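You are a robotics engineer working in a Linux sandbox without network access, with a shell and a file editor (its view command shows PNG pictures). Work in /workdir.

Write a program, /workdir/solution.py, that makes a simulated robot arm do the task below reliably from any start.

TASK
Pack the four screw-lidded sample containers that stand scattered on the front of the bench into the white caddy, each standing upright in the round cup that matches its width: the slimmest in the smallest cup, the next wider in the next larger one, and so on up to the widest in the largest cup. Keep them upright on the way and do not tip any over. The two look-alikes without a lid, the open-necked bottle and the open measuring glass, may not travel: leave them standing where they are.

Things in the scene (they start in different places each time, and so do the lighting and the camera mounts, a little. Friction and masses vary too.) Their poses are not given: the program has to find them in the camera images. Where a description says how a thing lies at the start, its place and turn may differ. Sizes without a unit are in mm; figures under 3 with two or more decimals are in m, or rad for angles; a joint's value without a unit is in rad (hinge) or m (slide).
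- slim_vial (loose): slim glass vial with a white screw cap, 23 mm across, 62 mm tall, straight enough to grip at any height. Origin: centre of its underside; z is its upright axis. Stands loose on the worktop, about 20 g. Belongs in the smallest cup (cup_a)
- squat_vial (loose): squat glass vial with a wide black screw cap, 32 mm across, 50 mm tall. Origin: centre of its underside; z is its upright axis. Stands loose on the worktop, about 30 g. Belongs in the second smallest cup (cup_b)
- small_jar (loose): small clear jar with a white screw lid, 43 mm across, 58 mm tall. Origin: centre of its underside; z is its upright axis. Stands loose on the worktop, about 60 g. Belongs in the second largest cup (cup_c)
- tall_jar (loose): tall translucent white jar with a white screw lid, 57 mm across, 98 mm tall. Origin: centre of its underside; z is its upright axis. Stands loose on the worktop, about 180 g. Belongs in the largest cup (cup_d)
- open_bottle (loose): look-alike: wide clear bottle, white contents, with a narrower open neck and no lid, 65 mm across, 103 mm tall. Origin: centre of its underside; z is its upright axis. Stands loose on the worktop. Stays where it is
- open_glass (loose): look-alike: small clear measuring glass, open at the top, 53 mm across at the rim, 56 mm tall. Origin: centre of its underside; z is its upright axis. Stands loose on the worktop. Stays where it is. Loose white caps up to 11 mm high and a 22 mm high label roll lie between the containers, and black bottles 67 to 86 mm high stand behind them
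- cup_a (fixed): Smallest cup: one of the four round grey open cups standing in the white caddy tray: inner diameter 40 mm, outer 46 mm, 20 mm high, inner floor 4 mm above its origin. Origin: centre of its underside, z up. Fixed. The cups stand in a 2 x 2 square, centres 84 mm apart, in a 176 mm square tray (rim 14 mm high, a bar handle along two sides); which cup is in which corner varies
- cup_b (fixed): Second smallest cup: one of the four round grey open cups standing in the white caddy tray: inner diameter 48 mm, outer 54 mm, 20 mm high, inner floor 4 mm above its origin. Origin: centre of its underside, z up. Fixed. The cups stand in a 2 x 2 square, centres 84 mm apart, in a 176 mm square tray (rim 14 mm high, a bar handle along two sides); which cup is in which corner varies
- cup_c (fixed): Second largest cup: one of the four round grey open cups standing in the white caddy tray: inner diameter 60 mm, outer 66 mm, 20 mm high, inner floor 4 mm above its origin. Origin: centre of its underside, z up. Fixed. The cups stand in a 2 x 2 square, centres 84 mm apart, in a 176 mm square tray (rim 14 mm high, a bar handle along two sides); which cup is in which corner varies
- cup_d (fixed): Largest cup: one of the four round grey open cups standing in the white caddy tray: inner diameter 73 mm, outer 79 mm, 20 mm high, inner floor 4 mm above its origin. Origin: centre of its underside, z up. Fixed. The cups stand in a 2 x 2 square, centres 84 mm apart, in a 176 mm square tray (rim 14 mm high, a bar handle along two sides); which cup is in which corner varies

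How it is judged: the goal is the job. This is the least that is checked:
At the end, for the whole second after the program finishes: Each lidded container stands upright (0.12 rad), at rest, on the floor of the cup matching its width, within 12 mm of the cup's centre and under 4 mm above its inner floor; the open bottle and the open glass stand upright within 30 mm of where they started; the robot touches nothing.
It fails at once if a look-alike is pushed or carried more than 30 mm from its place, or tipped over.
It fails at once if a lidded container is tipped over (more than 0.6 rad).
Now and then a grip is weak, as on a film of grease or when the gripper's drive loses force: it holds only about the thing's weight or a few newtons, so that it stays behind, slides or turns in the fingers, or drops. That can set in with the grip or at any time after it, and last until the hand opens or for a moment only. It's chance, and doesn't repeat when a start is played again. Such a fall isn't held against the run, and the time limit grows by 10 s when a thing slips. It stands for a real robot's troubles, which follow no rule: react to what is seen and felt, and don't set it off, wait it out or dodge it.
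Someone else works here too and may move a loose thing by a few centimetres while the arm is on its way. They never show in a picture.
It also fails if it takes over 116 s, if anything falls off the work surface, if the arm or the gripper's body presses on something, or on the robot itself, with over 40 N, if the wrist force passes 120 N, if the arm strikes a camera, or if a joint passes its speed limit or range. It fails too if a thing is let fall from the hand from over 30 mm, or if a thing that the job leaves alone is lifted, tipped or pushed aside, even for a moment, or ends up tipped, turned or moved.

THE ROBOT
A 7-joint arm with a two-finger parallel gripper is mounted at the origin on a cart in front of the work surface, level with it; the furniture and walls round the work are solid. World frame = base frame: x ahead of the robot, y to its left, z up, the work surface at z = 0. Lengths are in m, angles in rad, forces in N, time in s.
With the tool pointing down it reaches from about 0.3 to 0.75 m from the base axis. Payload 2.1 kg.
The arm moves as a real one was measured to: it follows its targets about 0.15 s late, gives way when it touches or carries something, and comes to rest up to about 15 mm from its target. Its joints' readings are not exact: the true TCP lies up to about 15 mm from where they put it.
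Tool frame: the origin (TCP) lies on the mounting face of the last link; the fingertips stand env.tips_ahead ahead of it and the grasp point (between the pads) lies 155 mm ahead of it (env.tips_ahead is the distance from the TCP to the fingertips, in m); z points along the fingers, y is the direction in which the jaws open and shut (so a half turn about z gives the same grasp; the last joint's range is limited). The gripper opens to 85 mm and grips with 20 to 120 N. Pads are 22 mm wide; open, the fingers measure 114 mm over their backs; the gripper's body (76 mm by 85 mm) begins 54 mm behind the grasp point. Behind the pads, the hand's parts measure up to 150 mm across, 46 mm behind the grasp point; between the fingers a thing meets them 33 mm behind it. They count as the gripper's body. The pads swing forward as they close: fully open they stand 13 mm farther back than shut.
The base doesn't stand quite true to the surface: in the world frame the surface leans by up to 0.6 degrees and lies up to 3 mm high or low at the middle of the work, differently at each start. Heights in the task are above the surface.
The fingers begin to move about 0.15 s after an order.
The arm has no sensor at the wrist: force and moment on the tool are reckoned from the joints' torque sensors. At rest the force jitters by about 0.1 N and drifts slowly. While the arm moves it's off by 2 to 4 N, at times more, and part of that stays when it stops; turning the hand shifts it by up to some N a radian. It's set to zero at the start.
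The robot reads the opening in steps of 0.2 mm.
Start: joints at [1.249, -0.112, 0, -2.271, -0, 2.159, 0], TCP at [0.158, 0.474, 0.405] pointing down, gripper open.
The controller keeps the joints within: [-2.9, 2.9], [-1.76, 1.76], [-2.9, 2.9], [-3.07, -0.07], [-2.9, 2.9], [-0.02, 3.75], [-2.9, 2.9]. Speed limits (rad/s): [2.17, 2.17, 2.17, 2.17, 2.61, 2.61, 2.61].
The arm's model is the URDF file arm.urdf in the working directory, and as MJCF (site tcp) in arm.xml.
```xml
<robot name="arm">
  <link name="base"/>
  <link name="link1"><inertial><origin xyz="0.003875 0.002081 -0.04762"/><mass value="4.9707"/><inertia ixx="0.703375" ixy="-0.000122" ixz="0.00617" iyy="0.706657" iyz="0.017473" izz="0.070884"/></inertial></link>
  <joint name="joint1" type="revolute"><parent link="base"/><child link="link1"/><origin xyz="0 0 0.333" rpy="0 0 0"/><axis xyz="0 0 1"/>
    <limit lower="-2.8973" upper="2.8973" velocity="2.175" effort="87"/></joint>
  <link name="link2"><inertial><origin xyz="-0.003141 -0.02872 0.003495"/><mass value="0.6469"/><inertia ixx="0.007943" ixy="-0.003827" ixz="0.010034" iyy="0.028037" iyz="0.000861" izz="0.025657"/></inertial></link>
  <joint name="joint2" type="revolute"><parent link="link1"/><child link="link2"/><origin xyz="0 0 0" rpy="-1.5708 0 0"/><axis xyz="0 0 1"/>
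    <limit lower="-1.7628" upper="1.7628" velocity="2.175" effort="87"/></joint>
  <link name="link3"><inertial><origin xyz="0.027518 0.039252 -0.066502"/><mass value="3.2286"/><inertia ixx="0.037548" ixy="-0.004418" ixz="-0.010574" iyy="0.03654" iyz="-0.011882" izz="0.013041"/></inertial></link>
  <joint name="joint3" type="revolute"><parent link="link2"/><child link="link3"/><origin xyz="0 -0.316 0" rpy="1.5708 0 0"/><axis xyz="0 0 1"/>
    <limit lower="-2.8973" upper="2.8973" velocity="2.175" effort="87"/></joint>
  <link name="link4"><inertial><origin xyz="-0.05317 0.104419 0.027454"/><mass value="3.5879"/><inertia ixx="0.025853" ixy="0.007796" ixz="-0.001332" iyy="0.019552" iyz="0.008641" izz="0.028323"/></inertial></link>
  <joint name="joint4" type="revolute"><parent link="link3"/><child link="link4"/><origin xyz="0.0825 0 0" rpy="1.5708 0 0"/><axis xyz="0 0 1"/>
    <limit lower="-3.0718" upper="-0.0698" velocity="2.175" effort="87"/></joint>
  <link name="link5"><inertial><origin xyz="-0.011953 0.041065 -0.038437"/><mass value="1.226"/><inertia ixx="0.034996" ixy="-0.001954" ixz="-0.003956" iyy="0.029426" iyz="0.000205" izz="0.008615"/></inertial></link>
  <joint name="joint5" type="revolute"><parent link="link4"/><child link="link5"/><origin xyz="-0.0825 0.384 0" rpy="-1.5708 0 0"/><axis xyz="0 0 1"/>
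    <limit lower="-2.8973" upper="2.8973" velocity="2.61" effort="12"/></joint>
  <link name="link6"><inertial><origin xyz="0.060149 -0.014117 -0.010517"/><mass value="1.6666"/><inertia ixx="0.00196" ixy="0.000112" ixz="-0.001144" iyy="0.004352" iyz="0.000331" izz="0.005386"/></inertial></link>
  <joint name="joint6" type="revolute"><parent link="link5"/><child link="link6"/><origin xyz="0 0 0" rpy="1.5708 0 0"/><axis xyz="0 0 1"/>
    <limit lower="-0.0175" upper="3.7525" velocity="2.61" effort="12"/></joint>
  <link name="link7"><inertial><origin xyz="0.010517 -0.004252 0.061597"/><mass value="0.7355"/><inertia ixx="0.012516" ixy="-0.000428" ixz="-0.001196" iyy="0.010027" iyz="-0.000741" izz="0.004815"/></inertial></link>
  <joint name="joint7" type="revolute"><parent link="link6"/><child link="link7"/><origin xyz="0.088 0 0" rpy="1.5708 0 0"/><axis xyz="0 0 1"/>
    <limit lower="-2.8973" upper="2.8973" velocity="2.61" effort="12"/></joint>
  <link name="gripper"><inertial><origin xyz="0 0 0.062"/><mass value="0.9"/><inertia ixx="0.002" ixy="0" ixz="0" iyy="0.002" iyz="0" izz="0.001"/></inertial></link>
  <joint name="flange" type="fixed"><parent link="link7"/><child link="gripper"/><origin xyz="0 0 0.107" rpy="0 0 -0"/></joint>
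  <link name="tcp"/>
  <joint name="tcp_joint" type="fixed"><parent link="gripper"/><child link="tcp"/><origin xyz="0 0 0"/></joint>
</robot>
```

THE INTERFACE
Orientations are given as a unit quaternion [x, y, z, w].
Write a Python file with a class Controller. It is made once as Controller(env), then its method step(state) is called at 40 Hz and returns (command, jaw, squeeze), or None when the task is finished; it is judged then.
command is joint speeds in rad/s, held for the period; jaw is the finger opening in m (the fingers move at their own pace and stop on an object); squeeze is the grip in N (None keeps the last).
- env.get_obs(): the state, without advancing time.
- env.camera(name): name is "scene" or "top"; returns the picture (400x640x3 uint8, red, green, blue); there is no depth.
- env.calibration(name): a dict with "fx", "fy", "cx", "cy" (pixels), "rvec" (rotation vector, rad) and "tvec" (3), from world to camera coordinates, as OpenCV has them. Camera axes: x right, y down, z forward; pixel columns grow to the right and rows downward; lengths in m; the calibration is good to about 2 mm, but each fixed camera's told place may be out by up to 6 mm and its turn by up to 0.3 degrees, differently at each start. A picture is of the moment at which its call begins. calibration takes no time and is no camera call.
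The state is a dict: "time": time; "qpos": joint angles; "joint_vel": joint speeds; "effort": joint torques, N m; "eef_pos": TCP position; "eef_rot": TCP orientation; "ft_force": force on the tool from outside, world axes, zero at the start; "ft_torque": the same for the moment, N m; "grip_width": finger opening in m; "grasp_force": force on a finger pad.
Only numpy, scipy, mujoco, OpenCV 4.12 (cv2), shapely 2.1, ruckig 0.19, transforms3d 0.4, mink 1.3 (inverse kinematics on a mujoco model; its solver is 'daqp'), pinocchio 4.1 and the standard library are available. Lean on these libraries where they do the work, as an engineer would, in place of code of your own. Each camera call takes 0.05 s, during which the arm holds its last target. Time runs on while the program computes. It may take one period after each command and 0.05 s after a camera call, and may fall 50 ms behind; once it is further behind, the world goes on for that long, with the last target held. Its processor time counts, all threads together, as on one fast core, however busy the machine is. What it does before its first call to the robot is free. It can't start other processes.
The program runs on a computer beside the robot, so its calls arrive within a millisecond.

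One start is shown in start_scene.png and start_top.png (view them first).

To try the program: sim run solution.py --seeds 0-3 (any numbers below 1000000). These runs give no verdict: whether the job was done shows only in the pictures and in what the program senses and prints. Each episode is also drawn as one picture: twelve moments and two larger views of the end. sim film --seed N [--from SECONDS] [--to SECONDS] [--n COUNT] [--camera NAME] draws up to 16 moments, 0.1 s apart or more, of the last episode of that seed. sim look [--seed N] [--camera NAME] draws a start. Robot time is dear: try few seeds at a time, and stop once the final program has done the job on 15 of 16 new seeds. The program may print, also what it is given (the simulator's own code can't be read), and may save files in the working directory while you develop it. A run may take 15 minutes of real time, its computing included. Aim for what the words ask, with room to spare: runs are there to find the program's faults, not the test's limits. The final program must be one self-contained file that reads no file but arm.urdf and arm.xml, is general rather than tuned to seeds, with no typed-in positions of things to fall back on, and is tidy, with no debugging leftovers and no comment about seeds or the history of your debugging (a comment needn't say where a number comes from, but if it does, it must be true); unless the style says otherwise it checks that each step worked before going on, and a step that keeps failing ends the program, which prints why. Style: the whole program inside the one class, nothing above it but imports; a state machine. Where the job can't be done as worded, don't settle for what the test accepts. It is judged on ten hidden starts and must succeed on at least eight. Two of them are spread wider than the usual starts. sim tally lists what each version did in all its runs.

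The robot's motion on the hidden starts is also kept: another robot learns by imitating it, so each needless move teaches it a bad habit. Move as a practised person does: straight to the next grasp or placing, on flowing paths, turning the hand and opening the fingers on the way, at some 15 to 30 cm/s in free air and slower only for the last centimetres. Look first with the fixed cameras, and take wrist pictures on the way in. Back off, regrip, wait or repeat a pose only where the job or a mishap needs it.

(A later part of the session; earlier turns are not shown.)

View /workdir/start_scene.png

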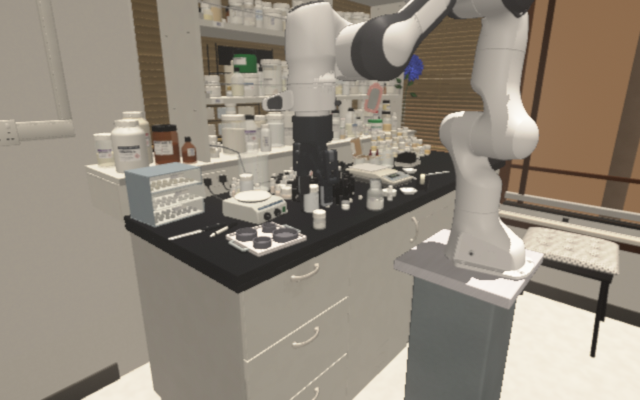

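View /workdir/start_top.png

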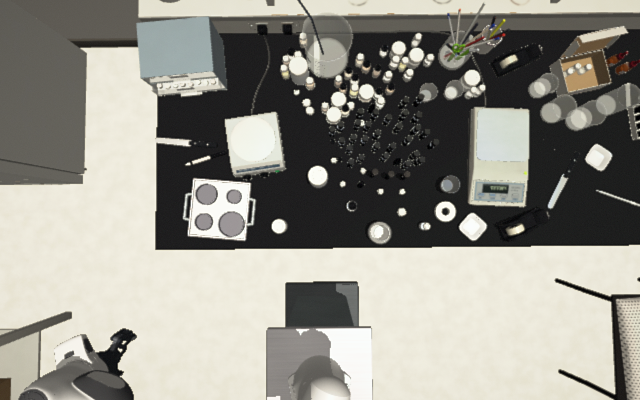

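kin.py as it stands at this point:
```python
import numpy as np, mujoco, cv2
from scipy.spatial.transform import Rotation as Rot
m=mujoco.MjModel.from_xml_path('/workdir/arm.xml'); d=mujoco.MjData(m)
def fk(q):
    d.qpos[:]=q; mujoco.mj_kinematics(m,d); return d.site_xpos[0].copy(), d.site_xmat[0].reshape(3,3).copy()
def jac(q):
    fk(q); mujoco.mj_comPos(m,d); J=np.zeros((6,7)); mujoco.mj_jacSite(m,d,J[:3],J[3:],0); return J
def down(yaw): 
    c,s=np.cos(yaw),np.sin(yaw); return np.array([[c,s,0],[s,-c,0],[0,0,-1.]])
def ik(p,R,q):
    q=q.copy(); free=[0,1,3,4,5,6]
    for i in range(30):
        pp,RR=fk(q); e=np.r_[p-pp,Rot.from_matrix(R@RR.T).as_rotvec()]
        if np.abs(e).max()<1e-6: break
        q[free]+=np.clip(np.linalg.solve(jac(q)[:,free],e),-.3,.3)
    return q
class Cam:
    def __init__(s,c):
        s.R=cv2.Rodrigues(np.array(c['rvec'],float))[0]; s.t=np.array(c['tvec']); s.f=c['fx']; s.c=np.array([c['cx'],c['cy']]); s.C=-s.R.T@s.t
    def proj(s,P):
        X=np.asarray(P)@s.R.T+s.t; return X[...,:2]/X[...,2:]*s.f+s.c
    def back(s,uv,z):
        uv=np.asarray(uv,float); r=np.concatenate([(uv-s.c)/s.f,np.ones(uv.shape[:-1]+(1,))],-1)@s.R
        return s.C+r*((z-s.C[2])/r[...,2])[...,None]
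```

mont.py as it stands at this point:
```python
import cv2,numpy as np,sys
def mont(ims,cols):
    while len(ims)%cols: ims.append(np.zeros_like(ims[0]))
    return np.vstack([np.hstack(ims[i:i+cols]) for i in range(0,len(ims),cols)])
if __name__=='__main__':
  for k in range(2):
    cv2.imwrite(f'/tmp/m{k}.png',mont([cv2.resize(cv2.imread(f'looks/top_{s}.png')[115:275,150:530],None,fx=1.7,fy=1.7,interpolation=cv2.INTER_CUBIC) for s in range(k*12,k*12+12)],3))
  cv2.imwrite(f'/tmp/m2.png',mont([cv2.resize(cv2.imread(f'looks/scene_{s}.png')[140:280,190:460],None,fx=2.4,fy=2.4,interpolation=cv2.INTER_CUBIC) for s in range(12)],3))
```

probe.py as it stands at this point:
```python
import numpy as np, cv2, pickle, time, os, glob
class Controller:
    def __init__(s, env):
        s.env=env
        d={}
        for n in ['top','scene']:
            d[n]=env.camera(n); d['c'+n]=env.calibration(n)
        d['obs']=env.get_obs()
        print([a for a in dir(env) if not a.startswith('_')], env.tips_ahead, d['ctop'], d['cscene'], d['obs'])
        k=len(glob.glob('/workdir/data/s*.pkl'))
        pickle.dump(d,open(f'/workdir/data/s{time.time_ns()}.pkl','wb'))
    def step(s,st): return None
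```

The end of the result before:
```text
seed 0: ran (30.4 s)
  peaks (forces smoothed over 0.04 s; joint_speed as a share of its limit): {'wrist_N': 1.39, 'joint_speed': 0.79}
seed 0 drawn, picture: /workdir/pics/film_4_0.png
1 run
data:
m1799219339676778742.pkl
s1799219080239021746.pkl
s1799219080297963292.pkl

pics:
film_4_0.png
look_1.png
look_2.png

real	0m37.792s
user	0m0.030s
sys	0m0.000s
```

```bash
cd /workdir; cat > v1.py <<'E'
import pickle,glob,cv2,numpy as np
from kin import *; from mont import mont
D=pickle.load(open(sorted(glob.glob('data/m*.pkl'))[-1],'rb'))
for n in ['top','scene']:
    cam=Cam(D['c'+n]); ims=[]
    for o in D['shots']:
        p,R=fk(o['o'+n]['qpos']); w=o['o'+n]['grip_width']; Z=3
        c=cam.proj(p+R[:,2]*0.04).astype(int); im=cv2.copyMakeBorder(o[n][...,::-1],100,100,100,100,0)
        cr=im[c[1]+20:c[1]+180,c[0]+35:c[0]+165]; cr=(255*(cr/255.)**.7).astype(np.uint8)
        cr=cv2.resize(cr,None,fx=Z,fy=Z,interpolation=cv2.INTER_CUBIC)
        for P in [[0,0,0],[0,w/2,.16],[0,-w/2,.16],[0,0,-.107]]:
            u=(cam.proj(p+R@P)-c+[65,80]+.5)*Z-.5; cv2.circle(cr,tuple(np.round(u).astype(int)),2,(0,0,255),-1)
        ims.append(cr)
    cv2.imwrite(f'/tmp/{n}.png',mont(ims,5))
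L=D['log']; t=np.array([l[0]['time'] for l in L]); q=np.array([l[0]['qpos'] for l in L]); qc=np.array([l[1] for l in L])
np.set_printoptions(precision=2,suppress=True,linewidth=200)
for i in range(0,len(L),12):
    print(round(t[i],2),(q[i]-qc[i])*1000,(fk(q[i])[0]-fk(qc[i])[0])*1000,L[i][0]['ft_force'],L[i][0]['grip_width'],L[i][0]['grasp_force'])
E
python v1.py; python -c "import matplotlib"
```

View /tmp/top.png

View /tmp/scene.png

View /workdir/pics/film_4_0.png

```text
0.0 [-0.01  2.06  0.03  0.42 -0.    0.23  0.03] [ 0.08  0.26 -0.82] [0. 0. 0.] 0.085462 0.0
0.4 [  -0.02    2.43    0.      0.66   -0.01    0.41 -195.01] [ 0.13  0.36 -0.88] [ 0.16 -0.29  0.31] 0.084943 0.0
0.7 [  -0.02    3.05   -0.01    0.99   -0.      0.67 -212.26] [ 0.19  0.51 -1.02] [ 1.87 -0.7  -0.82] 0.084943 0.0
1.0 [ -0.05   3.07   0.03   1.     0.03   0.67 -35.55] [ 0.18  0.51 -1.02] [ 4.17 -1.5  -0.39] 0.084943 0.0
1.4 [ -0.03   3.07  -0.01   1.01   0.02   0.65 -36.35] [ 0.19  0.51 -1.02] [ 4.41 -1.63 -0.26] 0.084943 0.0
1.7 [  -0.04    3.06   -0.01    1.      0.      0.67 -273.25] [ 0.19  0.51 -1.02] [ 4.01 -2.19 -0.7 ] 0.084943 0.0
2.0 [  -0.06    3.08   -0.03    1.02   -0.01    0.68 -117.71] [ 0.21  0.51 -1.02] [ 5.91 -4.12 -1.44] 0.084943 0.0
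2.3 [ -0.04   3.08   0.     1.01   0.03   0.66 -26.97] [ 0.19  0.51 -1.03] [ 4.95 -4.51 -1.64] 0.084943 0.0
2.7 [  -0.01    3.03   -0.01    1.      0.      0.68 -103.83] [ 0.18  0.51 -1.  ] [ 5.16 -4.9  -1.95] 0.084943 0.0
3.0 [  -0.04    3.08    0.01    1.     -0.01    0.65 -277.98] [ 0.19  0.51 -1.03] [ 6.11 -7.3  -0.93] 0.084943 0.0
3.3 [ -0.04   3.09   0.     1.03   0.     0.65 -58.43] [ 0.19  0.52 -1.02] [ 5.17 -9.88 -0.25] 0.084943 0.0
3.6 [ -0.04   3.09  -0.     1.03   0.01   0.67 -23.76] [ 0.19  0.52 -1.02] [ 4.25 -9.86 -0.15] 0.084943 0.0
4.0 [  -0.04    3.07    0.01    1.01   -0.      0.66 -201.6 ] [ 0.18  0.51 -1.02] [ 3.81 -9.54 -0.  ] 0.084943 0.0
4.3 [  -0.04    3.08    0.03    0.99   -0.      0.65 -212.59] [ 0.18  0.51 -1.04] [  4.28 -12.59  -1.48] 0.084943 0.0
4.6 [ -0.06   3.06  -0.01   1.    -0.01   0.68 -35.28] [ 0.2   0.5  -1.02] [  2.34 -13.64  -0.2 ] 0.084943 0.0
5.0 [  1.17   2.88  -0.02   1.92   0.03  -0.42 -18.65] [-0.34  0.79 -0.61] [  1.79 -13.66  -0.34] 0.084943 0.0
5.3 [ 40.92  -2.4   -0.03  30.53  -0.01 -43.64 112.93] [-17.98   9.95  11.07] [  1.32 -12.42   0.16] 0.084943 0.0
5.6 [ 59.87   0.14  -6.53  54.97   0.02 -84.95 198.15] [-20.38  17.45  16.42] [  2.09 -11.67   0.46] 0.084943 0.0
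5.9 [ 31.8    7.84  -8.05  35.17   0.03 -58.95 122.25] [-7.21  9.96  5.88] [  4.09 -12.95  -0.34] 0.084943 0.0
6.2 [  8.79   7.76  -7.98  12.13   0.01 -30.38  27.25] [-0.    0.74 -1.27] [  4.44 -10.51  -0.91] 0.084943 0.0
6.5 [  8.8    7.77  -7.73  12.11   0.03 -28.77  19.19] [-0.02  0.95 -1.15] [  4.64 -10.47  -0.85] 0.084943 0.0
6.9 [  9.86   7.26  -7.74  11.76   0.03 -28.89  19.81] [-0.5   1.11 -1.06] [  4.45 -10.57  -0.77] 0.084943 0.0
7.2 [ 47.49 -13.43  -7.75  -3.48  -0.   -32.01  56.33] [-18.23   6.69   2.16] [ 3.66 -9.22 -0.8 ] 0.084943 0.0
7.5 [ 77.72 -48.8   -8.13 -38.54   0.01 -23.08  89.7 ] [-35.24  10.37   5.78] [  4.18 -10.23   0.14] 0.084943 0.0
7.8 [ 71.42 -47.37 -10.62 -38.84   0.01 -19.21  83.48] [-30.76  13.21   6.2 ] [  4.36 -10.62  -0.42] 0.084943 0.0
8.1 [ 32.21 -22.95 -10.97 -21.55   0.03 -15.17  43.14] [-13.08   3.8    1.7 ] [  5.37 -10.65  -0.46] 0.084943 0.0
8.4 [ 10.93  -7.81 -10.81  -9.02  -0.   -14.19  18.4 ] [-3.56 -2.48 -0.86] [  3.31 -11.51   0.45] 0.084943 0.0
8.7 [ 10.92  -7.76  -9.68  -8.68   0.03 -14.21  18.4 ] [-3.8  -1.95 -0.75] [  3.65 -11.55   0.46] 0.084943 0.0
9.1 [ 10.93  -7.76  -9.71  -8.7    0.01 -14.19  24.45] [-3.8  -1.96 -0.76] [  3.57 -11.5    0.43] 0.084943 0.0
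9.4 [ 10.96  -7.75  -9.68  -8.72   0.04 -14.2  208.62] [-3.82 -1.94 -0.77] [  4.2  -10.96  -0.31] 0.084943 0.0
9.7 [ 10.95  -7.77  -9.7   -8.61   0.03 -14.14 398.11] [-3.78 -1.92 -0.71] [ 5.5  -8.88 -0.89] 0.084943 0.0
10.0 [ 10.94  -7.79  -9.7   -8.5    0.02 -13.13 315.08] [-3.66 -1.84 -0.57] [ 3.73 -4.28 -0.93] 0.084943 0.0
10.3 [ 10.94  -7.78  -9.71  -8.54   0.03 -13.04  77.92] [-3.66 -1.85 -0.58] [ 3.34 -1.98 -0.39] 0.084943 0.0
10.6 [ 10.96  -7.76  -9.68  -8.54   0.01 -13.07  21.3 ] [-3.67 -1.83 -0.59] [ 2.6  -0.86 -0.21] 0.084943 0.0
10.9 [ 10.92  -7.76  -9.68  -8.51   0.01 -13.04  18.4 ] [-3.65 -1.84 -0.58] [ 2.54 -0.82 -0.03] 0.084943 0.0
11.3 [ 32.53   2.13  -9.69   4.06   0.01 -15.74  39.13] [-6.99  9.37 -0.83] [ 1.71 -0.33 -0.31] 0.084943 0.0
11.6 [ 72.61  45.85  -9.73  54.53   0.03 -27.89  81.55] [-3.59 34.47 -3.63] [2.09 0.52 0.27] 0.084943 0.0
11.9 [ 77.97  68.52 -12.01  76.94   0.02 -41.24  88.96] [ 6.73 36.97 -6.13] [ 4.51 -0.81 -0.88] 0.084943 0.0
12.2 [ 47.23  47.13 -12.6   53.14   0.02 -38.22  57.44] [ 8.41 18.84 -4.18] [ 2.81 -0.96 -0.71] 0.084943 0.0
12.5 [ 13.97  22.12 -12.6   23.43   0.03 -29.13  20.46] [ 4.15  1.62 -3.37] [ 3.5  -0.89 -0.34] 0.084943 0.0
12.8 [ 12.63  18.36 -11.4   19.41   0.03 -26.62  17.89] [ 3.17  1.33 -3.02] [ 3.58 -0.08 -0.5 ] 0.084943 0.0
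13.1 [ 12.64  18.35 -11.42  19.4    0.03 -26.52  17.87] [ 3.18  1.32 -3.01] [ 3.65 -0.23 -0.64] 0.084943 0.0
13.5 [  12.4    18.38  -11.42   19.37    0.01  -26.53 -110.38] [ 3.19  1.22 -3.03] [ 3.4  -0.04 -0.34] 0.084943 0.0
13.8 [  11.36   18.37  -11.41   19.37   -0.01  -26.19 -282.08] [ 3.33  0.77 -3.  ] [ 4.84 -2.04 -0.27] 0.084943 0.0
14.1 [  11.39   18.34  -11.42   19.39   -0.01  -25.62 -148.48] [ 3.4   0.79 -2.93] [ 5.   -4.33 -0.25] 0.084943 0.0
14.4 [ 11.35  18.36 -11.41  19.35   0.   -25.52 -30.41] [ 3.4   0.77 -2.95] [ 5.38 -5.89 -0.5 ] 0.084943 0.0
14.7 [ 11.36  18.36 -11.43  19.33   0.02 -25.49 -22.57] [ 3.39  0.77 -2.95] [ 5.33 -6.07 -0.57] 0.084943 0.0
15.1 [ 11.37  18.35 -11.41  19.33   0.03 -25.49 -65.98] [ 3.39  0.79 -2.95] [ 5.24 -5.93 -0.48] 0.084943 0.0
15.4 [  11.38   18.32  -11.44   19.33    0.01  -25.39 -258.65] [ 3.41  0.78 -2.92] [ 5.29 -7.31 -1.33] 0.084943 0.0
15.7 [  11.36   18.36  -11.4    19.27    0.02  -25.44 -218.9 ] [ 3.38  0.78 -2.97] [ 6.25 -8.8  -0.28] 0.084943 0.0
16.0 [ 11.36  18.38 -11.42  19.05   0.02 -25.39 -44.37] [ 3.31  0.76 -3.06] [  3.89 -10.14  -0.63] 0.084943 0.0
16.3 [ 11.37  18.37 -11.43  19.06   0.02 -25.4  -23.01] [ 3.31  0.76 -3.05] [  3.87 -10.5   -0.71] 0.084943 0.0
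16.7 [ 13.17  18.35 -11.43  19.04   0.01 -25.4  -20.09] [ 3.12  1.55 -3.06] [  3.75 -10.42  -0.65] 0.084943 0.0
17.0 [ 68.93  18.34 -11.45  19.05  -0.01 -25.41  55.27] [-1.19 26.26 -3.04] [  3.92 -10.76  -0.46] 0.084943 0.0
17.3 [105.48  18.36 -12.69  19.03   0.   -25.26 114.23] [ 2.79 42.09 -3.05] [  4.19 -10.53  -0.87] 0.084943 0.0
17.6 [ 70.16  18.35 -15.39  19.04   0.01 -24.93  80.17] [ 7.31 23.99 -3.02] [  3.3  -11.87  -2.29] 0.084943 0.0
17.9 [ 14.84  18.37 -15.38  19.04   0.02 -24.92  21.19] [ 3.31 -0.96 -3.02] [  3.91 -11.5   -1.37] 0.084943 0.0
18.2 [ 12.14  18.35 -11.11  19.05   0.   -24.94  16.68] [ 3.47 -0.27 -3.01] [  4.62 -11.21  -0.82] 0.084943 0.0
18.5 [ 12.12  18.35 -11.07  19.06   0.02 -24.94  16.64] [ 3.47 -0.27 -3.  ] [  4.58 -11.55  -0.7 ] 0.084943 0.0
18.9 [ 42.39   4.   -11.07   0.72  -0.01 -19.98  47.47] [ 1.44 14.38 -3.28] [  5.3  -11.03  -0.98] 0.084943 0.0
19.2 [ 91.01 -51.36 -11.15 -59.13   0.02   1.54  99.74] [-4.72 41.76  0.81] [ 3.49 -9.52 -0.28] 0.084943 0.0
19.5 [ 79.63 -56.78 -13.36 -66.64   0.02  20.18  90.14] [-0.22 37.93  3.16] [  4.59 -11.21  -0.44] 0.084943 0.0
19.8 [ 24.42 -18.52 -13.59 -31.92   0.01  28.11  33.77] [-2.78  8.72 -0.89] [  3.89 -12.52  -0.15] 0.084943 0.0
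20.1 [ 10.1   -5.86 -10.92 -18.47   0.01  28.29  16.29] [-2.77  1.45 -1.92] [  3.86 -10.9   -0.02] 0.084943 0.0
20.4 [ 10.1   -5.87  -9.66 -18.46   0.01  28.3   16.29] [-2.39  1.97 -1.92] [  3.77 -11.37  -0.03] 0.084943 0.0
20.8 [ 10.05  -5.84  -9.64 -18.45   0.    28.3   60.86] [-2.4   1.96 -1.92] [  4.03 -11.31  -0.07] 0.084943 0.0
21.1 [ 10.09  -5.86  -9.68 -18.48   0.02  28.29 254.3 ] [-2.4   1.96 -1.93] [  4.55 -10.72  -0.14] 0.084943 0.0
21.4 [ 10.08  -5.88  -9.66 -18.46   0.    28.28 214.7 ] [-2.4   1.96 -1.91] [ 6.03 -7.59  0.23] 0.084943 0.0
21.7 [ 10.07  -5.86  -9.65 -18.45   0.02  28.29  40.29] [-2.39  1.96 -1.92] [ 5.66 -6.15 -1.31] 0.084943 0.0
22.0 [ 10.08  -5.84  -9.67 -18.45   0.02  28.31  18.92] [-2.39  1.96 -1.92] [ 5.83 -5.52 -0.68] 0.084943 0.0
22.4 [  8.92  -6.12  -9.64 -18.82   0.02  28.38  16.71] [-2.82  1.54 -1.92] [ 5.84 -5.46 -0.77] 0.084943 0.0
22.7 [  4.68  -7.05  -6.36 -19.94   0.01  28.73  12.48] [-3.37  1.32 -1.87] [ 5.99 -6.01 -1.31] 0.084943 0.0
23.0 [  4.67  -7.08  -5.56 -19.87   0.02  28.71  12.44] [-3.11  1.63 -1.83] [ 5.97 -6.13 -1.06] 0.084943 0.0
23.3 [ -0.71  -8.32  -4.37 -21.29   0.02  29.14   7.05] [-4.68  0.08 -1.72] [ 5.81 -5.96 -0.92] 0.084943 0.0
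23.6 [ -0.72  -8.32  -1.56 -20.86   0.    29.13   7.06] [-3.73  1.18 -1.55] [ 5.71 -5.98 -0.87] 0.084943 0.0
23.9 [ -4.97  -9.34  -1.48 -22.2    0.    29.52   2.83] [-5.28 -0.38 -1.53] [ 5.59 -6.09 -0.92] 0.084943 0.0
24.2 [ -3.95  -9.5    0.82 -21.82   0.02  29.63   1.67] [-4.18  0.93 -1.28] [ 6.22 -6.41 -1.14] 0.084943 0.0
24.5 [ -2.79  -9.09   0.86 -21.41   0.04  29.53   2.81] [-3.73  1.38 -1.34] [ 6.06 -6.65 -1.06] 0.084943 0.0
24.8 [  1.46  -8.05   0.83 -20.07   0.01  29.19   7.05] [-2.17  2.95 -1.37] [ 6.1  -6.27 -1.  ] 0.084943 0.0
25.1 [  1.45  -8.04   0.85 -20.08   0.01  29.16   7.05] [-2.17  2.96 -1.38] [ 5.97 -6.57 -1.03] 0.084943 0.0
25.4 [  5.6   -6.8    0.87 -18.36   0.02  28.72  12.45] [-0.52  4.44 -1.36] [ 6.65 -6.49 -0.91] 0.084943 0.0
25.7 [  1.82  -6.81   0.84 -18.37   0.01  28.73  12.45] [-1.65  2.84 -1.36] [ 6.24 -6.39 -0.23] 0.084943 0.0
26.0 [  6.08  -5.86   0.84 -17.06   0.02  28.36  16.7 ] [-0.07  4.41 -1.35] [ 6.42 -6.1  -0.09] 0.084943 0.0
26.3 [  2.17  -5.6    0.88 -16.69  -0.01  28.29  17.85] [-1.12  2.72 -1.34] [ 6.06 -6.54 -0.8 ] 0.084943 0.0
26.6 [  2.13  -5.59   0.86 -16.71  -0.01  28.3   17.86] [-1.14  2.7  -1.35] [ 5.95 -6.69 -0.69] 0.084943 0.0
26.9 [  2.16  -5.57   0.87 -16.71   0.01  28.3   17.87] [-1.13  2.72 -1.36] [ 5.87 -6.85 -0.58] 0.051035000000000004 0.0
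27.2 [  2.14  -5.58   0.86 -16.69   0.03  28.31  17.84] [-1.14  2.71 -1.35] [ 5.93 -6.79 -0.7 ] 0.004152 0.0
27.5 [  2.12  -5.56   0.88 -16.69   0.01  28.29  17.84] [-1.14  2.71 -1.36] [ 6.05 -6.62 -0.74] 0.0 0.0
27.9 [  2.13  -5.59   0.85 -16.68   0.02  28.3   17.84] [-1.14  2.69 -1.34] [ 5.97 -6.74 -0.71] 0.0 0.0
28.2 [  2.16  -5.59   0.85 -16.68   0.01  28.32  17.85] [-1.13  2.71 -1.34] [ 5.95 -6.68 -0.74] 0.028372 0.0
28.5 [  2.15  -5.59   0.86 -16.69   0.01  28.29  17.86] [-1.13  2.71 -1.35] [ 6.   -6.79 -0.74] 0.072314 0.0
28.8 [  2.15  -5.58   0.87 -16.72   0.    28.3   17.82] [-1.14  2.72 -1.36] [ 6.17 -6.56 -0.72] 0.084943 0.0
29.1 [  2.12  -5.58   0.85 -16.71   0.01  28.31  17.84] [-1.15  2.69 -1.36] [ 5.93 -6.63 -0.61] 0.084943 0.0
Traceback (most recent call last):
  File "<string>", line 1, in <module>
    import matplotlib
ModuleNotFoundError: No module named 'matplotlib'
```

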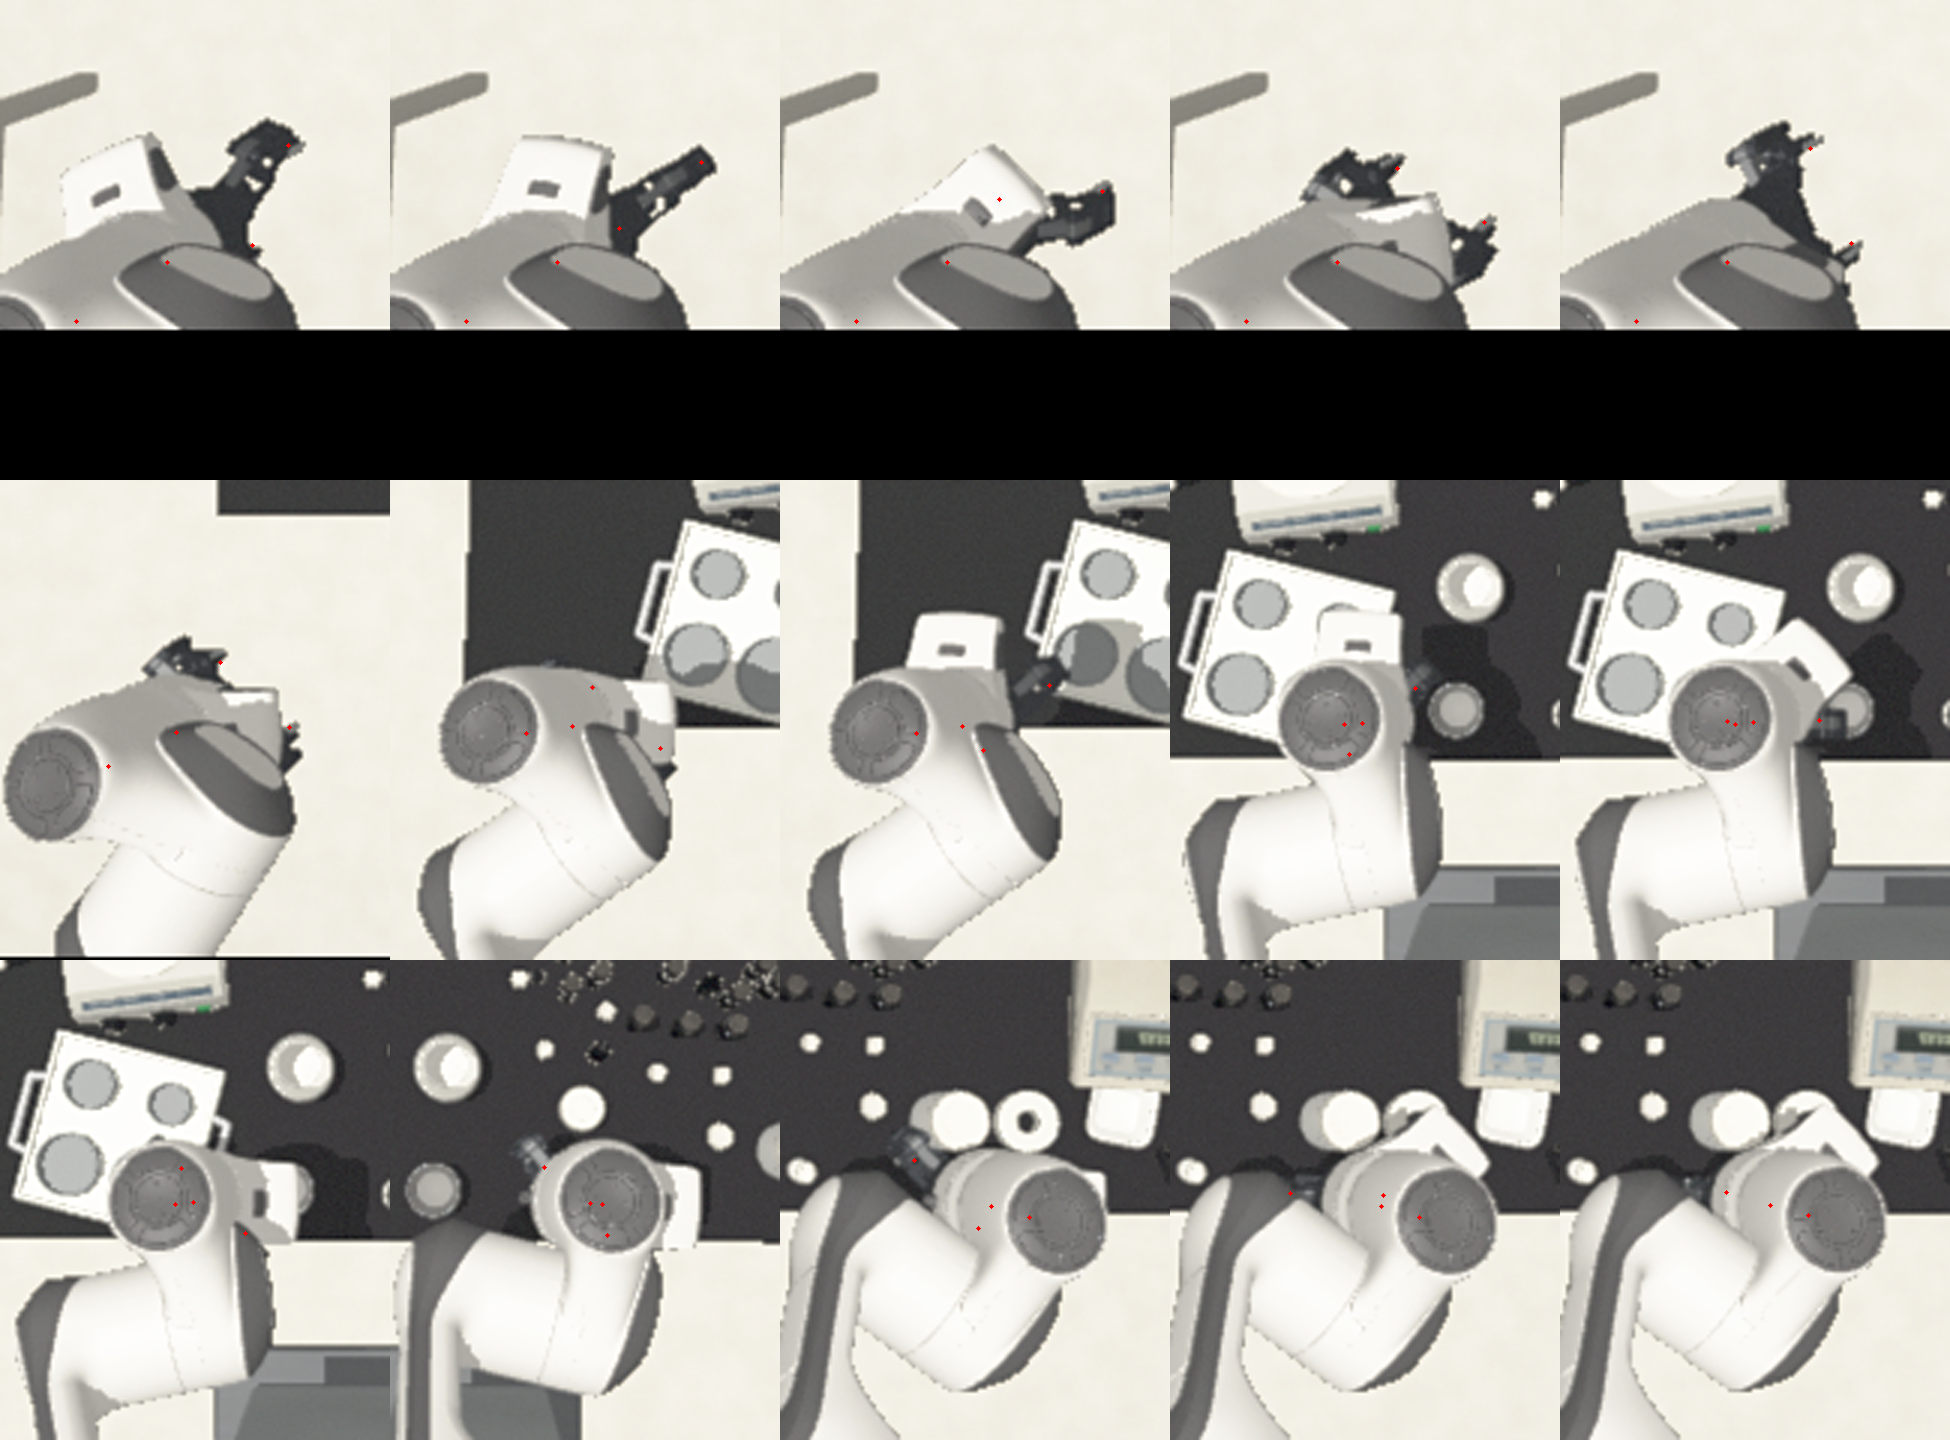

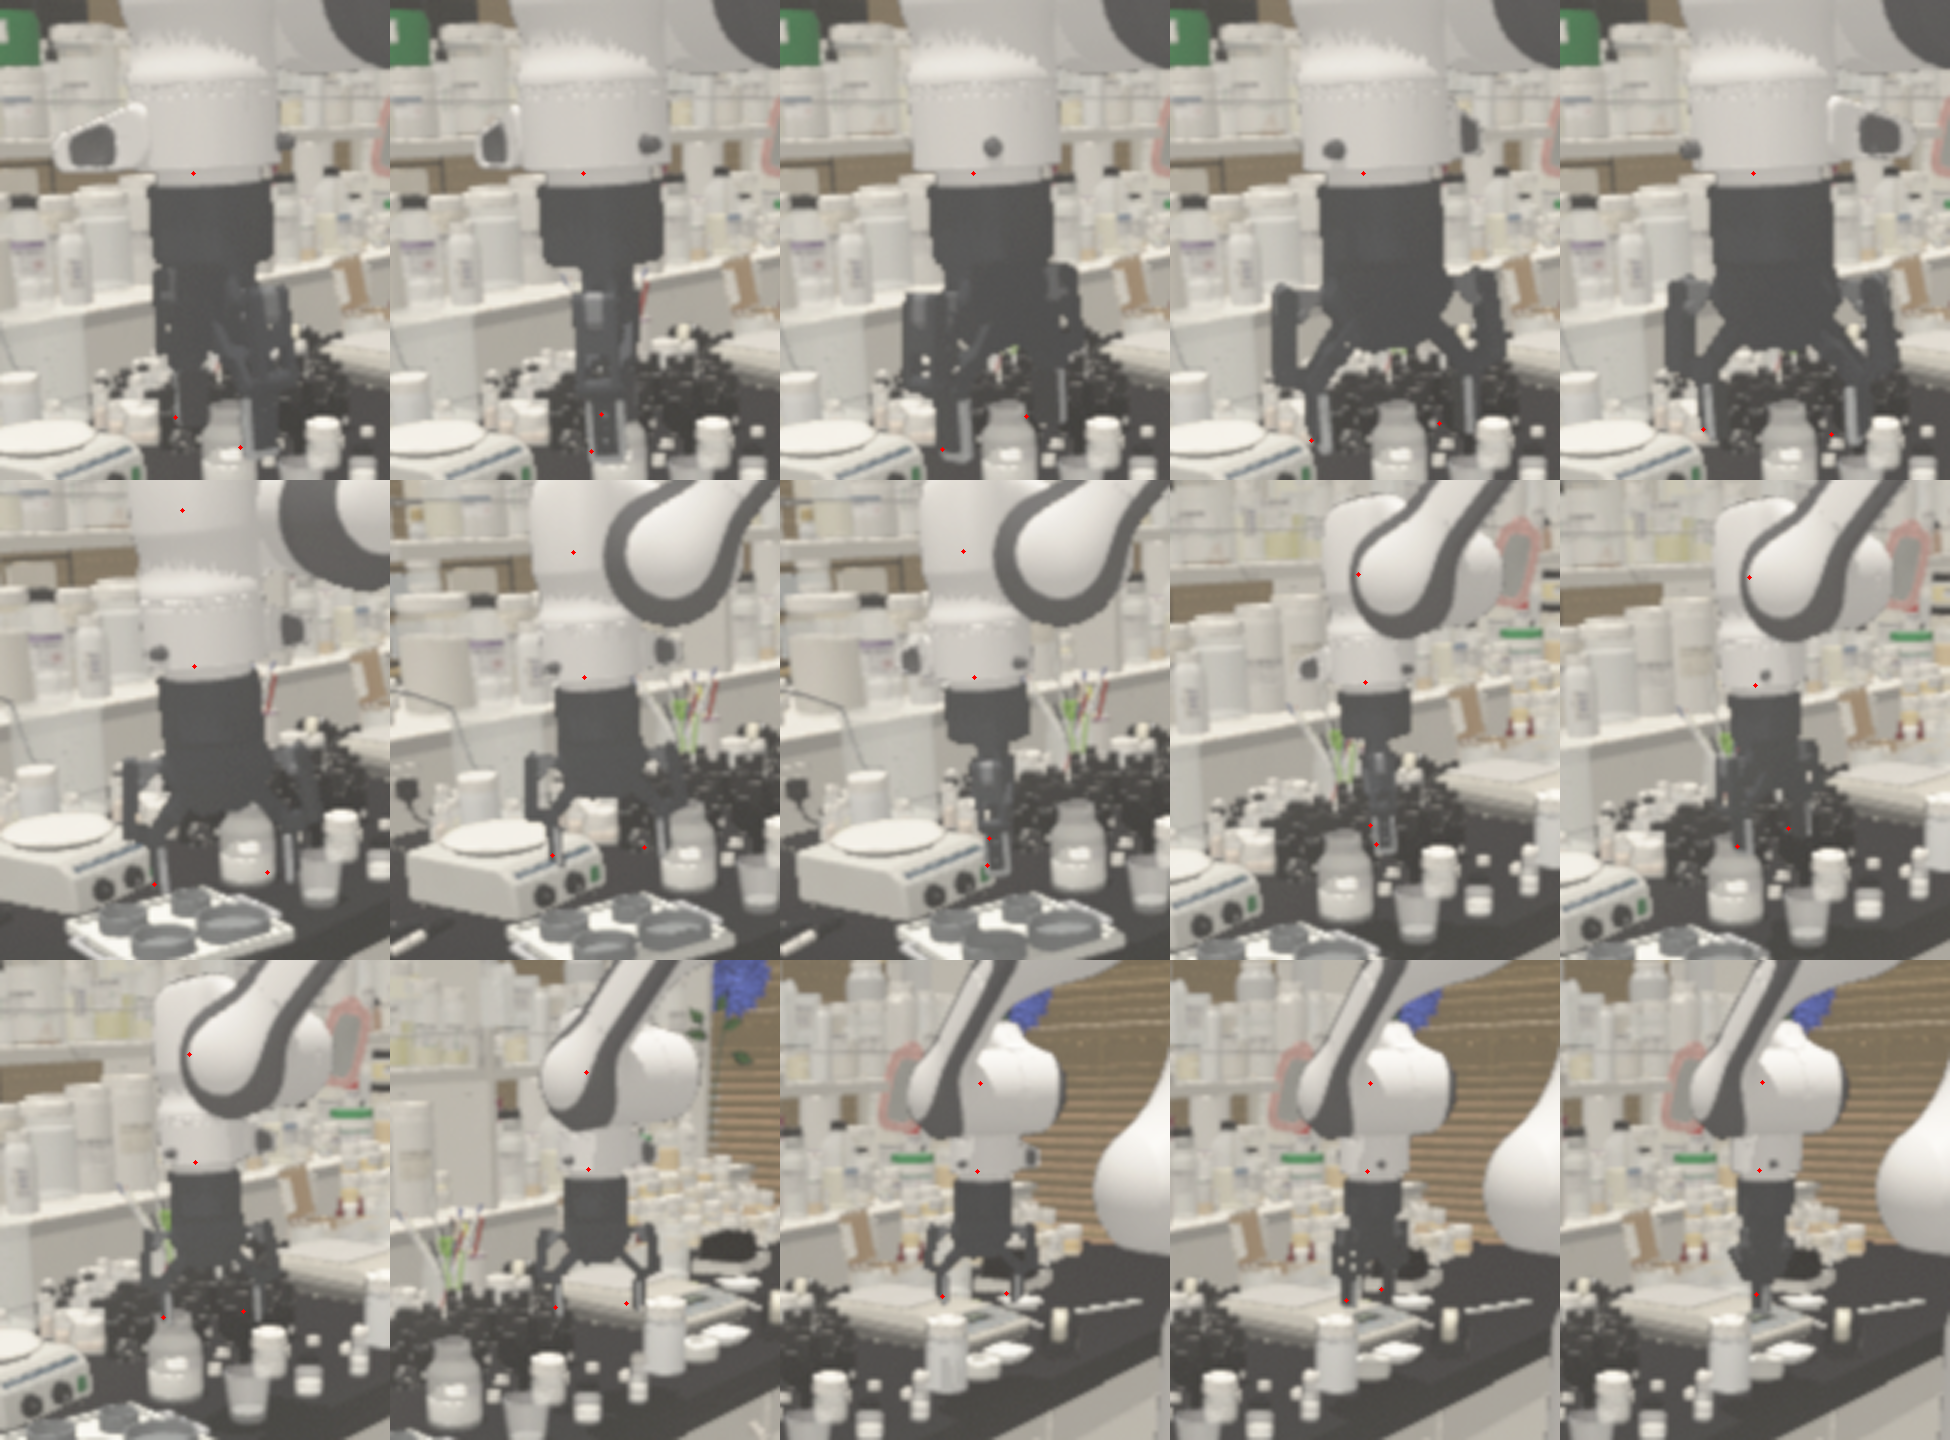

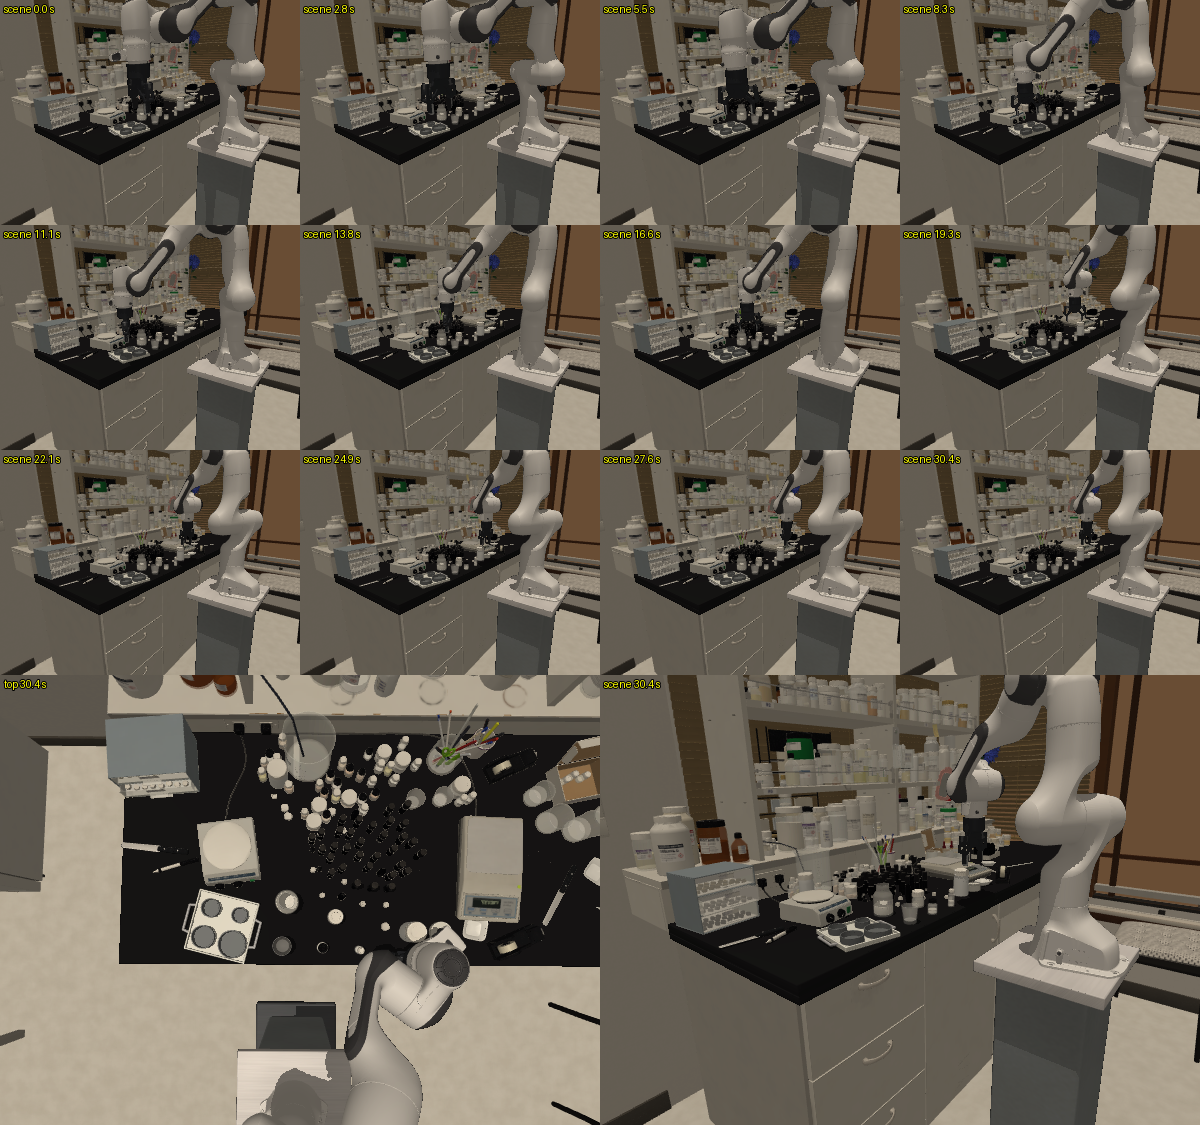

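```bash
cd /workdir; sed -i '/print(/d' probe.py; sim run probe.py --seeds 2-23 | tail -1
cat > idx.py <<'E'
import pickle,glob,cv2,numpy as np,os
L={int(f.split('_')[1][:-4]):cv2.imread(f)[...,::-1] for f in glob.glob('looks/top_*.png')}
for f in glob.glob('data/s1*.pkl'):
    d=pickle.load(open(f,'rb'))
    for s,im in L.items():
        if np.array_equal(im,d['top']): os.rename(f,f'data/start_{s}.pkl')
E
python idx.py; ls data
cat > id.py <<'E'
import pickle,glob,numpy as np
from kin import *
np.set_printoptions(precision=3,suppress=True,linewidth=200)
D=pickle.load(open(sorted(glob.glob('data/m*.pkl'))[0],'rb'))
L=D['log']; t=np.array([l[0]['time'] for l in L]); q=np.array([l[0]['qpos'] for l in L]); qc=np.array([l[1] for l in L]); v=np.array([l[0]['joint_vel'] for l in L]); ef=np.array([l[0]['effort'] for l in L])
for i in range(165,230,2):
    d.qpos[:]=q[i]; d.qvel[:]=0; mujoco.mj_forward(m,d)
    print(round(t[i],3),(qc[i]-q[i])*1000,v[i],ef[i]-d.qfrc_bias)
for i in range(0,30): print(t[i],qc[i,6],q[i,6],v[i,6])
E
python id.py
```

```text
22 run
m1799219339676778742.pkl
start_0.pkl
start_1.pkl
start_10.pkl
start_11.pkl
start_12.pkl
start_13.pkl
start_14.pkl
start_15.pkl
start_16.pkl
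start_17.pkl
start_18.pkl
start_19.pkl
start_2.pkl
start_20.pkl
start_21.pkl
start_22.pkl
start_23.pkl
start_3.pkl
start_4.pkl
start_5.pkl
start_6.pkl
start_7.pkl
start_8.pkl
start_9.pkl
4.525 [ 0.052 -3.072 -0.015 -1.04   0.006 -0.663 50.276] [-0.001  0.001 -0.    -0.    -0.    -0.001  0.285] [ 3.77  -1.833  3.659  5.334  0.973  3.443 -0.258]
4.575 [ 0.035 -3.066  0.009 -1.008 -0.009 -0.659 39.107] [ 0.     0.001 -0.001  0.     0.    -0.001  0.174] [ 3.647 -1.986  3.544  5.414  0.975  3.433 -0.193]
4.625 [ 0.043 -3.087  0.011 -1.014 -0.004 -0.67  32.323] [ 0.001 -0.     0.    -0.    -0.     0.     0.105] [ 3.441 -1.907  3.329  5.399  0.94   3.464 -0.166]
4.675 [ 0.038 -3.062  0.006 -1.006 -0.01  -0.663 28.22 ] [ 0.    -0.001 -0.     0.001 -0.     0.001  0.063] [ 3.316 -1.976  3.222  5.418  0.926  3.441 -0.142]
4.725 [ 0.051 -3.066  0.013 -1.017 -0.017 -0.668 25.718] [ 0.001  0.    -0.     0.    -0.    -0.001  0.039] [ 3.317 -1.906  3.215  5.374  0.94   3.435 -0.134]
4.775 [ 0.03  -3.064  0.001 -1.023 -0.009 -0.661 24.203] [-0.001  0.001  0.     0.     0.    -0.     0.023] [ 3.37  -1.96   3.272  5.473  0.955  3.478 -0.14 ]
4.925 [ 0.018 -3.077 -0.011 -1.016 -0.007 -0.639 22.365] [-0.001  0.    -0.    -0.001 -0.001 -0.     0.005] [ 3.33  -1.994  3.217  5.482  0.941  3.472 -0.124]
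4.975 [-0.48  -3.004  0.012 -1.408 -0.031 -0.203 20.666] [-0.     0.     0.     0.002  0.     0.001  0.003] [ 3.284 -2.04   3.196  5.527  0.933  3.49  -0.117]
5.025 [-2.254 -2.731  0.008 -2.733 -0.007  1.384 15.511] [ 0.     0.     0.001  0.002  0.001  0.    -0.   ] [ 3.252 -2.013  3.157  5.508  0.923  3.492 -0.12 ]
5.075 [-5.792 -2.262 -0.008 -5.408 -0.001  4.537  5.193] [-0.    -0.    -0.001 -0.002  0.     0.    -0.   ] [ 3.046 -1.896  2.998  5.39   0.895  3.504 -0.193]
5.125 [-11.514  -1.508  -0.008  -9.419  -0.007   9.64  -11.388] [ 0.001  0.001 -0.001 -0.01  -0.002  0.001 -0.001] [ 2.532 -1.719  2.589  5.232  0.811  3.552 -0.339]
5.175 [-19.222  -0.457  -0.014 -14.633  -0.003  16.813 -34.724] [-0.015  0.002 -0.001 -0.025  0.001 -0.     0.   ] [ 1.739 -1.301  1.884  4.958  0.61   3.681 -0.638]
5.225 [-28.025   0.737  -0.028 -20.629  -0.027  26.065 -64.919] [-0.051  0.008 -0.    -0.048  0.001 -0.    -0.001] [ 1.356 -0.839  1.544  4.522  0.455  3.77  -1.121]
5.275 [-36.84    1.879   0.013 -27.172  -0.027  37.318 -97.86 ] [-0.103  0.015  0.001 -0.073 -0.001  0.001 -0.166] [ 0.868 -0.929  1.008  4.617  0.352  4.092 -1.256]
5.325 [ -44.686    2.86     0.09   -33.951   -0.013   50.35  -126.815] [-0.169  0.026 -0.005 -0.098  0.    -0.    -0.367] [ 0.616 -1.52   0.692  4.892  0.289  4.365 -1.209]
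5.375 [ -50.999    3.456    0.519  -40.611   -0.001   63.78  -150.95 ] [-0.228  0.039 -0.016 -0.13   0.001  0.063 -0.549] [ 0.77  -0.62   0.781  4.017  0.37   4.345 -1.188]
5.425 [ -55.733    3.612    1.553  -46.252   -0.021   73.723 -170.098] [-0.281  0.052 -0.026 -0.173  0.     0.161 -0.706] [ 1.559 -0.874  1.534  4.567  0.486  4.636 -1.23 ]
5.475 [ -58.819    3.143    3.006  -50.537    0.005   80.11  -184.267] [-0.322  0.066 -0.032 -0.207  0.001  0.234 -0.836] [ 1.979 -1.052  1.946  4.273  0.512  4.298 -1.154]
5.525 [ -60.359    2.178    4.559  -53.357   -0.005   83.676 -193.464] [-0.353  0.075 -0.031 -0.237  0.     0.281 -0.934] [ 2.924 -1.36   2.847  4.574  0.667  4.367 -1.162]
5.575 [ -60.376    0.695    5.965  -54.745   -0.007   85.005 -197.797] [-0.373  0.082 -0.025 -0.258  0.001  0.313 -0.999] [ 3.22  -1.728  3.115  4.463  0.68   4.078 -1.1  ]
5.625 [ -59.032   -1.03     7.019  -54.825    0.003   84.482 -197.361] [-0.38   0.084 -0.018 -0.268  0.     0.33  -1.035] [ 3.568 -2.502  3.43   4.991  0.67   4.105 -1.064]
5.675 [ -56.294   -2.789    7.728  -53.607   -0.03    82.373 -192.393] [-0.377  0.078 -0.01  -0.27  -0.     0.334 -1.043] [ 4.214 -2.357  4.039  4.881  0.806  4.056 -1.063]
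5.725 [ -52.331   -4.467    7.962  -51.189   -0.003   78.827 -182.965] [-0.365  0.068 -0.002 -0.267 -0.001  0.326 -1.022] [ 4.963 -2.205  4.743  4.401  1.005  3.712 -1.055]
5.775 [ -47.326   -5.868    8.028  -47.651   -0.02    74.189 -169.485] [-0.341  0.058 -0.001 -0.256 -0.001  0.31  -0.976] [ 4.078 -2.838  3.913  4.845  0.701  3.707 -0.937]
5.825 [ -41.472   -6.927    8.035  -43.188   -0.029   68.557 -152.526] [-0.308  0.042 -0.001 -0.238 -0.001  0.286 -0.905] [ 4.379 -2.862  4.233  4.762  0.747  3.577 -0.922]
5.875 [ -35.094   -7.644    8.046  -37.973   -0.021   62.266 -132.796] [-0.268  0.03  -0.    -0.214 -0.001  0.254 -0.813] [ 5.116 -2.771  5.028  4.556  0.903  3.401 -0.934]
5.925 [ -28.469   -7.99     8.045  -32.29    -0.044   55.559 -111.403] [-0.224  0.017 -0.    -0.187 -0.001  0.218 -0.704] [ 5.283 -2.924  5.276  5.034  0.883  3.623 -0.959]
5.975 [-22.091  -8.007   8.039 -26.555   0.001  48.88  -89.552] [-0.173  0.004 -0.001 -0.153 -0.     0.178 -0.58 ] [ 5.192 -2.333  5.291  4.391  0.846  3.341 -0.929]
6.025 [-16.4    -7.822   8.031 -21.095  -0.025  42.588 -68.819] [-0.122  0.001 -0.    -0.116 -0.     0.137 -0.451] [ 4.651 -2.575  4.878  4.287  0.733  3.162 -0.865]
6.075 [-12.     -7.774   8.036 -16.708  -0.023  37.191 -50.923] [-0.075  0.     0.001 -0.074  0.     0.099 -0.325] [ 4.671 -2.704  5.023  4.152  0.752  3.075 -0.889]
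6.125 [ -9.45   -7.754   8.041 -13.736  -0.024  33.288 -37.752] [-0.031  0.001  0.002 -0.041 -0.002  0.062 -0.208] [ 4.537 -2.912  5.035  4.254  0.728  3.13  -0.904]
6.175 [ -8.803  -7.783   8.035 -12.351  -0.009  30.975 -29.736] [ 0.001 -0.001  0.003 -0.014 -0.     0.03  -0.118] [ 4.332 -2.621  4.949  3.785  0.738  2.997 -0.928]
6.225 [ -8.817  -7.797   7.856 -12.081  -0.009  30.029 -25.399] [ 0.    -0.     0.004  0.001  0.001  0.013 -0.063] [ 4.564 -2.7    5.147  3.874  0.768  3.101 -0.995]
0.0 0.0 2.5965141284083804e-05 0.0001489847049620868
0.125 0.00025847911293728316 1.0857527154095433e-05 -0.0004735403579993222
0.15 0.0019558925820322946 -5.6941135579426e-06 0.0005730474963821297
0.175 0.006234616449111271 4.28514683239991e-06 0.0004997707501263066
0.2 0.013936291564002317 3.1872219377872714e-06 0.0002557638436338491
0.225 0.02562688485053526 -3.409078768862658e-05 0.000562152953192906
0.25 0.04162175057254146 -1.2597274946789611e-05 0.0017822030213783253
0.275 0.06201069159985369 -6.715853302200224e-06 -0.0014179261848649804
0.3 0.08668302067430599 5.6562484870922775e-05 0.013597502864793502
0.325 0.11535262167573349 0.0015113297395498452 0.11168769476800733
0.35 0.14758301088797213 0.00590343531276038 0.24297589162873778
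0.375 0.18281239826485884 0.013807261235330645 0.3883794662125377
0.4 0.22037874869623109 0.025364527814318454 0.5369619607218515
0.425 0.2595448432739266 0.040719657465652016 0.6867024376890165
0.45 0.29952334055778385 0.059742475694950725 0.8345848014482479
0.475 0.3395018378416412 0.08232510029046647 0.9710774332591685
0.5 0.37866793241933666 0.10814806954521632 1.0955926206140674
0.525 0.4162342828507088 0.1369043635285317 1.202621254048347
0.55 0.45146367022759587 0.1680458701324985 1.2883406490625495
0.575 0.48369405943983423 0.2010923215282432 1.3529393821781905
0.6 0.5123636604412618 0.23547121104842456 1.3922174691734863
0.625 0.537035989515714 0.27046038513000864 1.406346100027019
0.65 0.5574249305430263 0.3054601902969129 1.3911795387852908
0.675 0.5734197962650327 0.33979774398789153 1.3531858519463495
0.7 0.5851103895515659 0.3728523445785804 1.2889615474999232
0.725 0.5928120646664571 0.4040060714984752 1.2015145390818052
0.75 0.5970907885335345 0.4327669855019543 1.096974910425568
0.775 0.5987882020026297 0.4586786034296 0.9776868577477709
0.8 0.5990466811155677 0.48147634790083604 0.8472679773556926
0.825 0.5990466811155677 0.5009444706617338 0.7131255560384272
```

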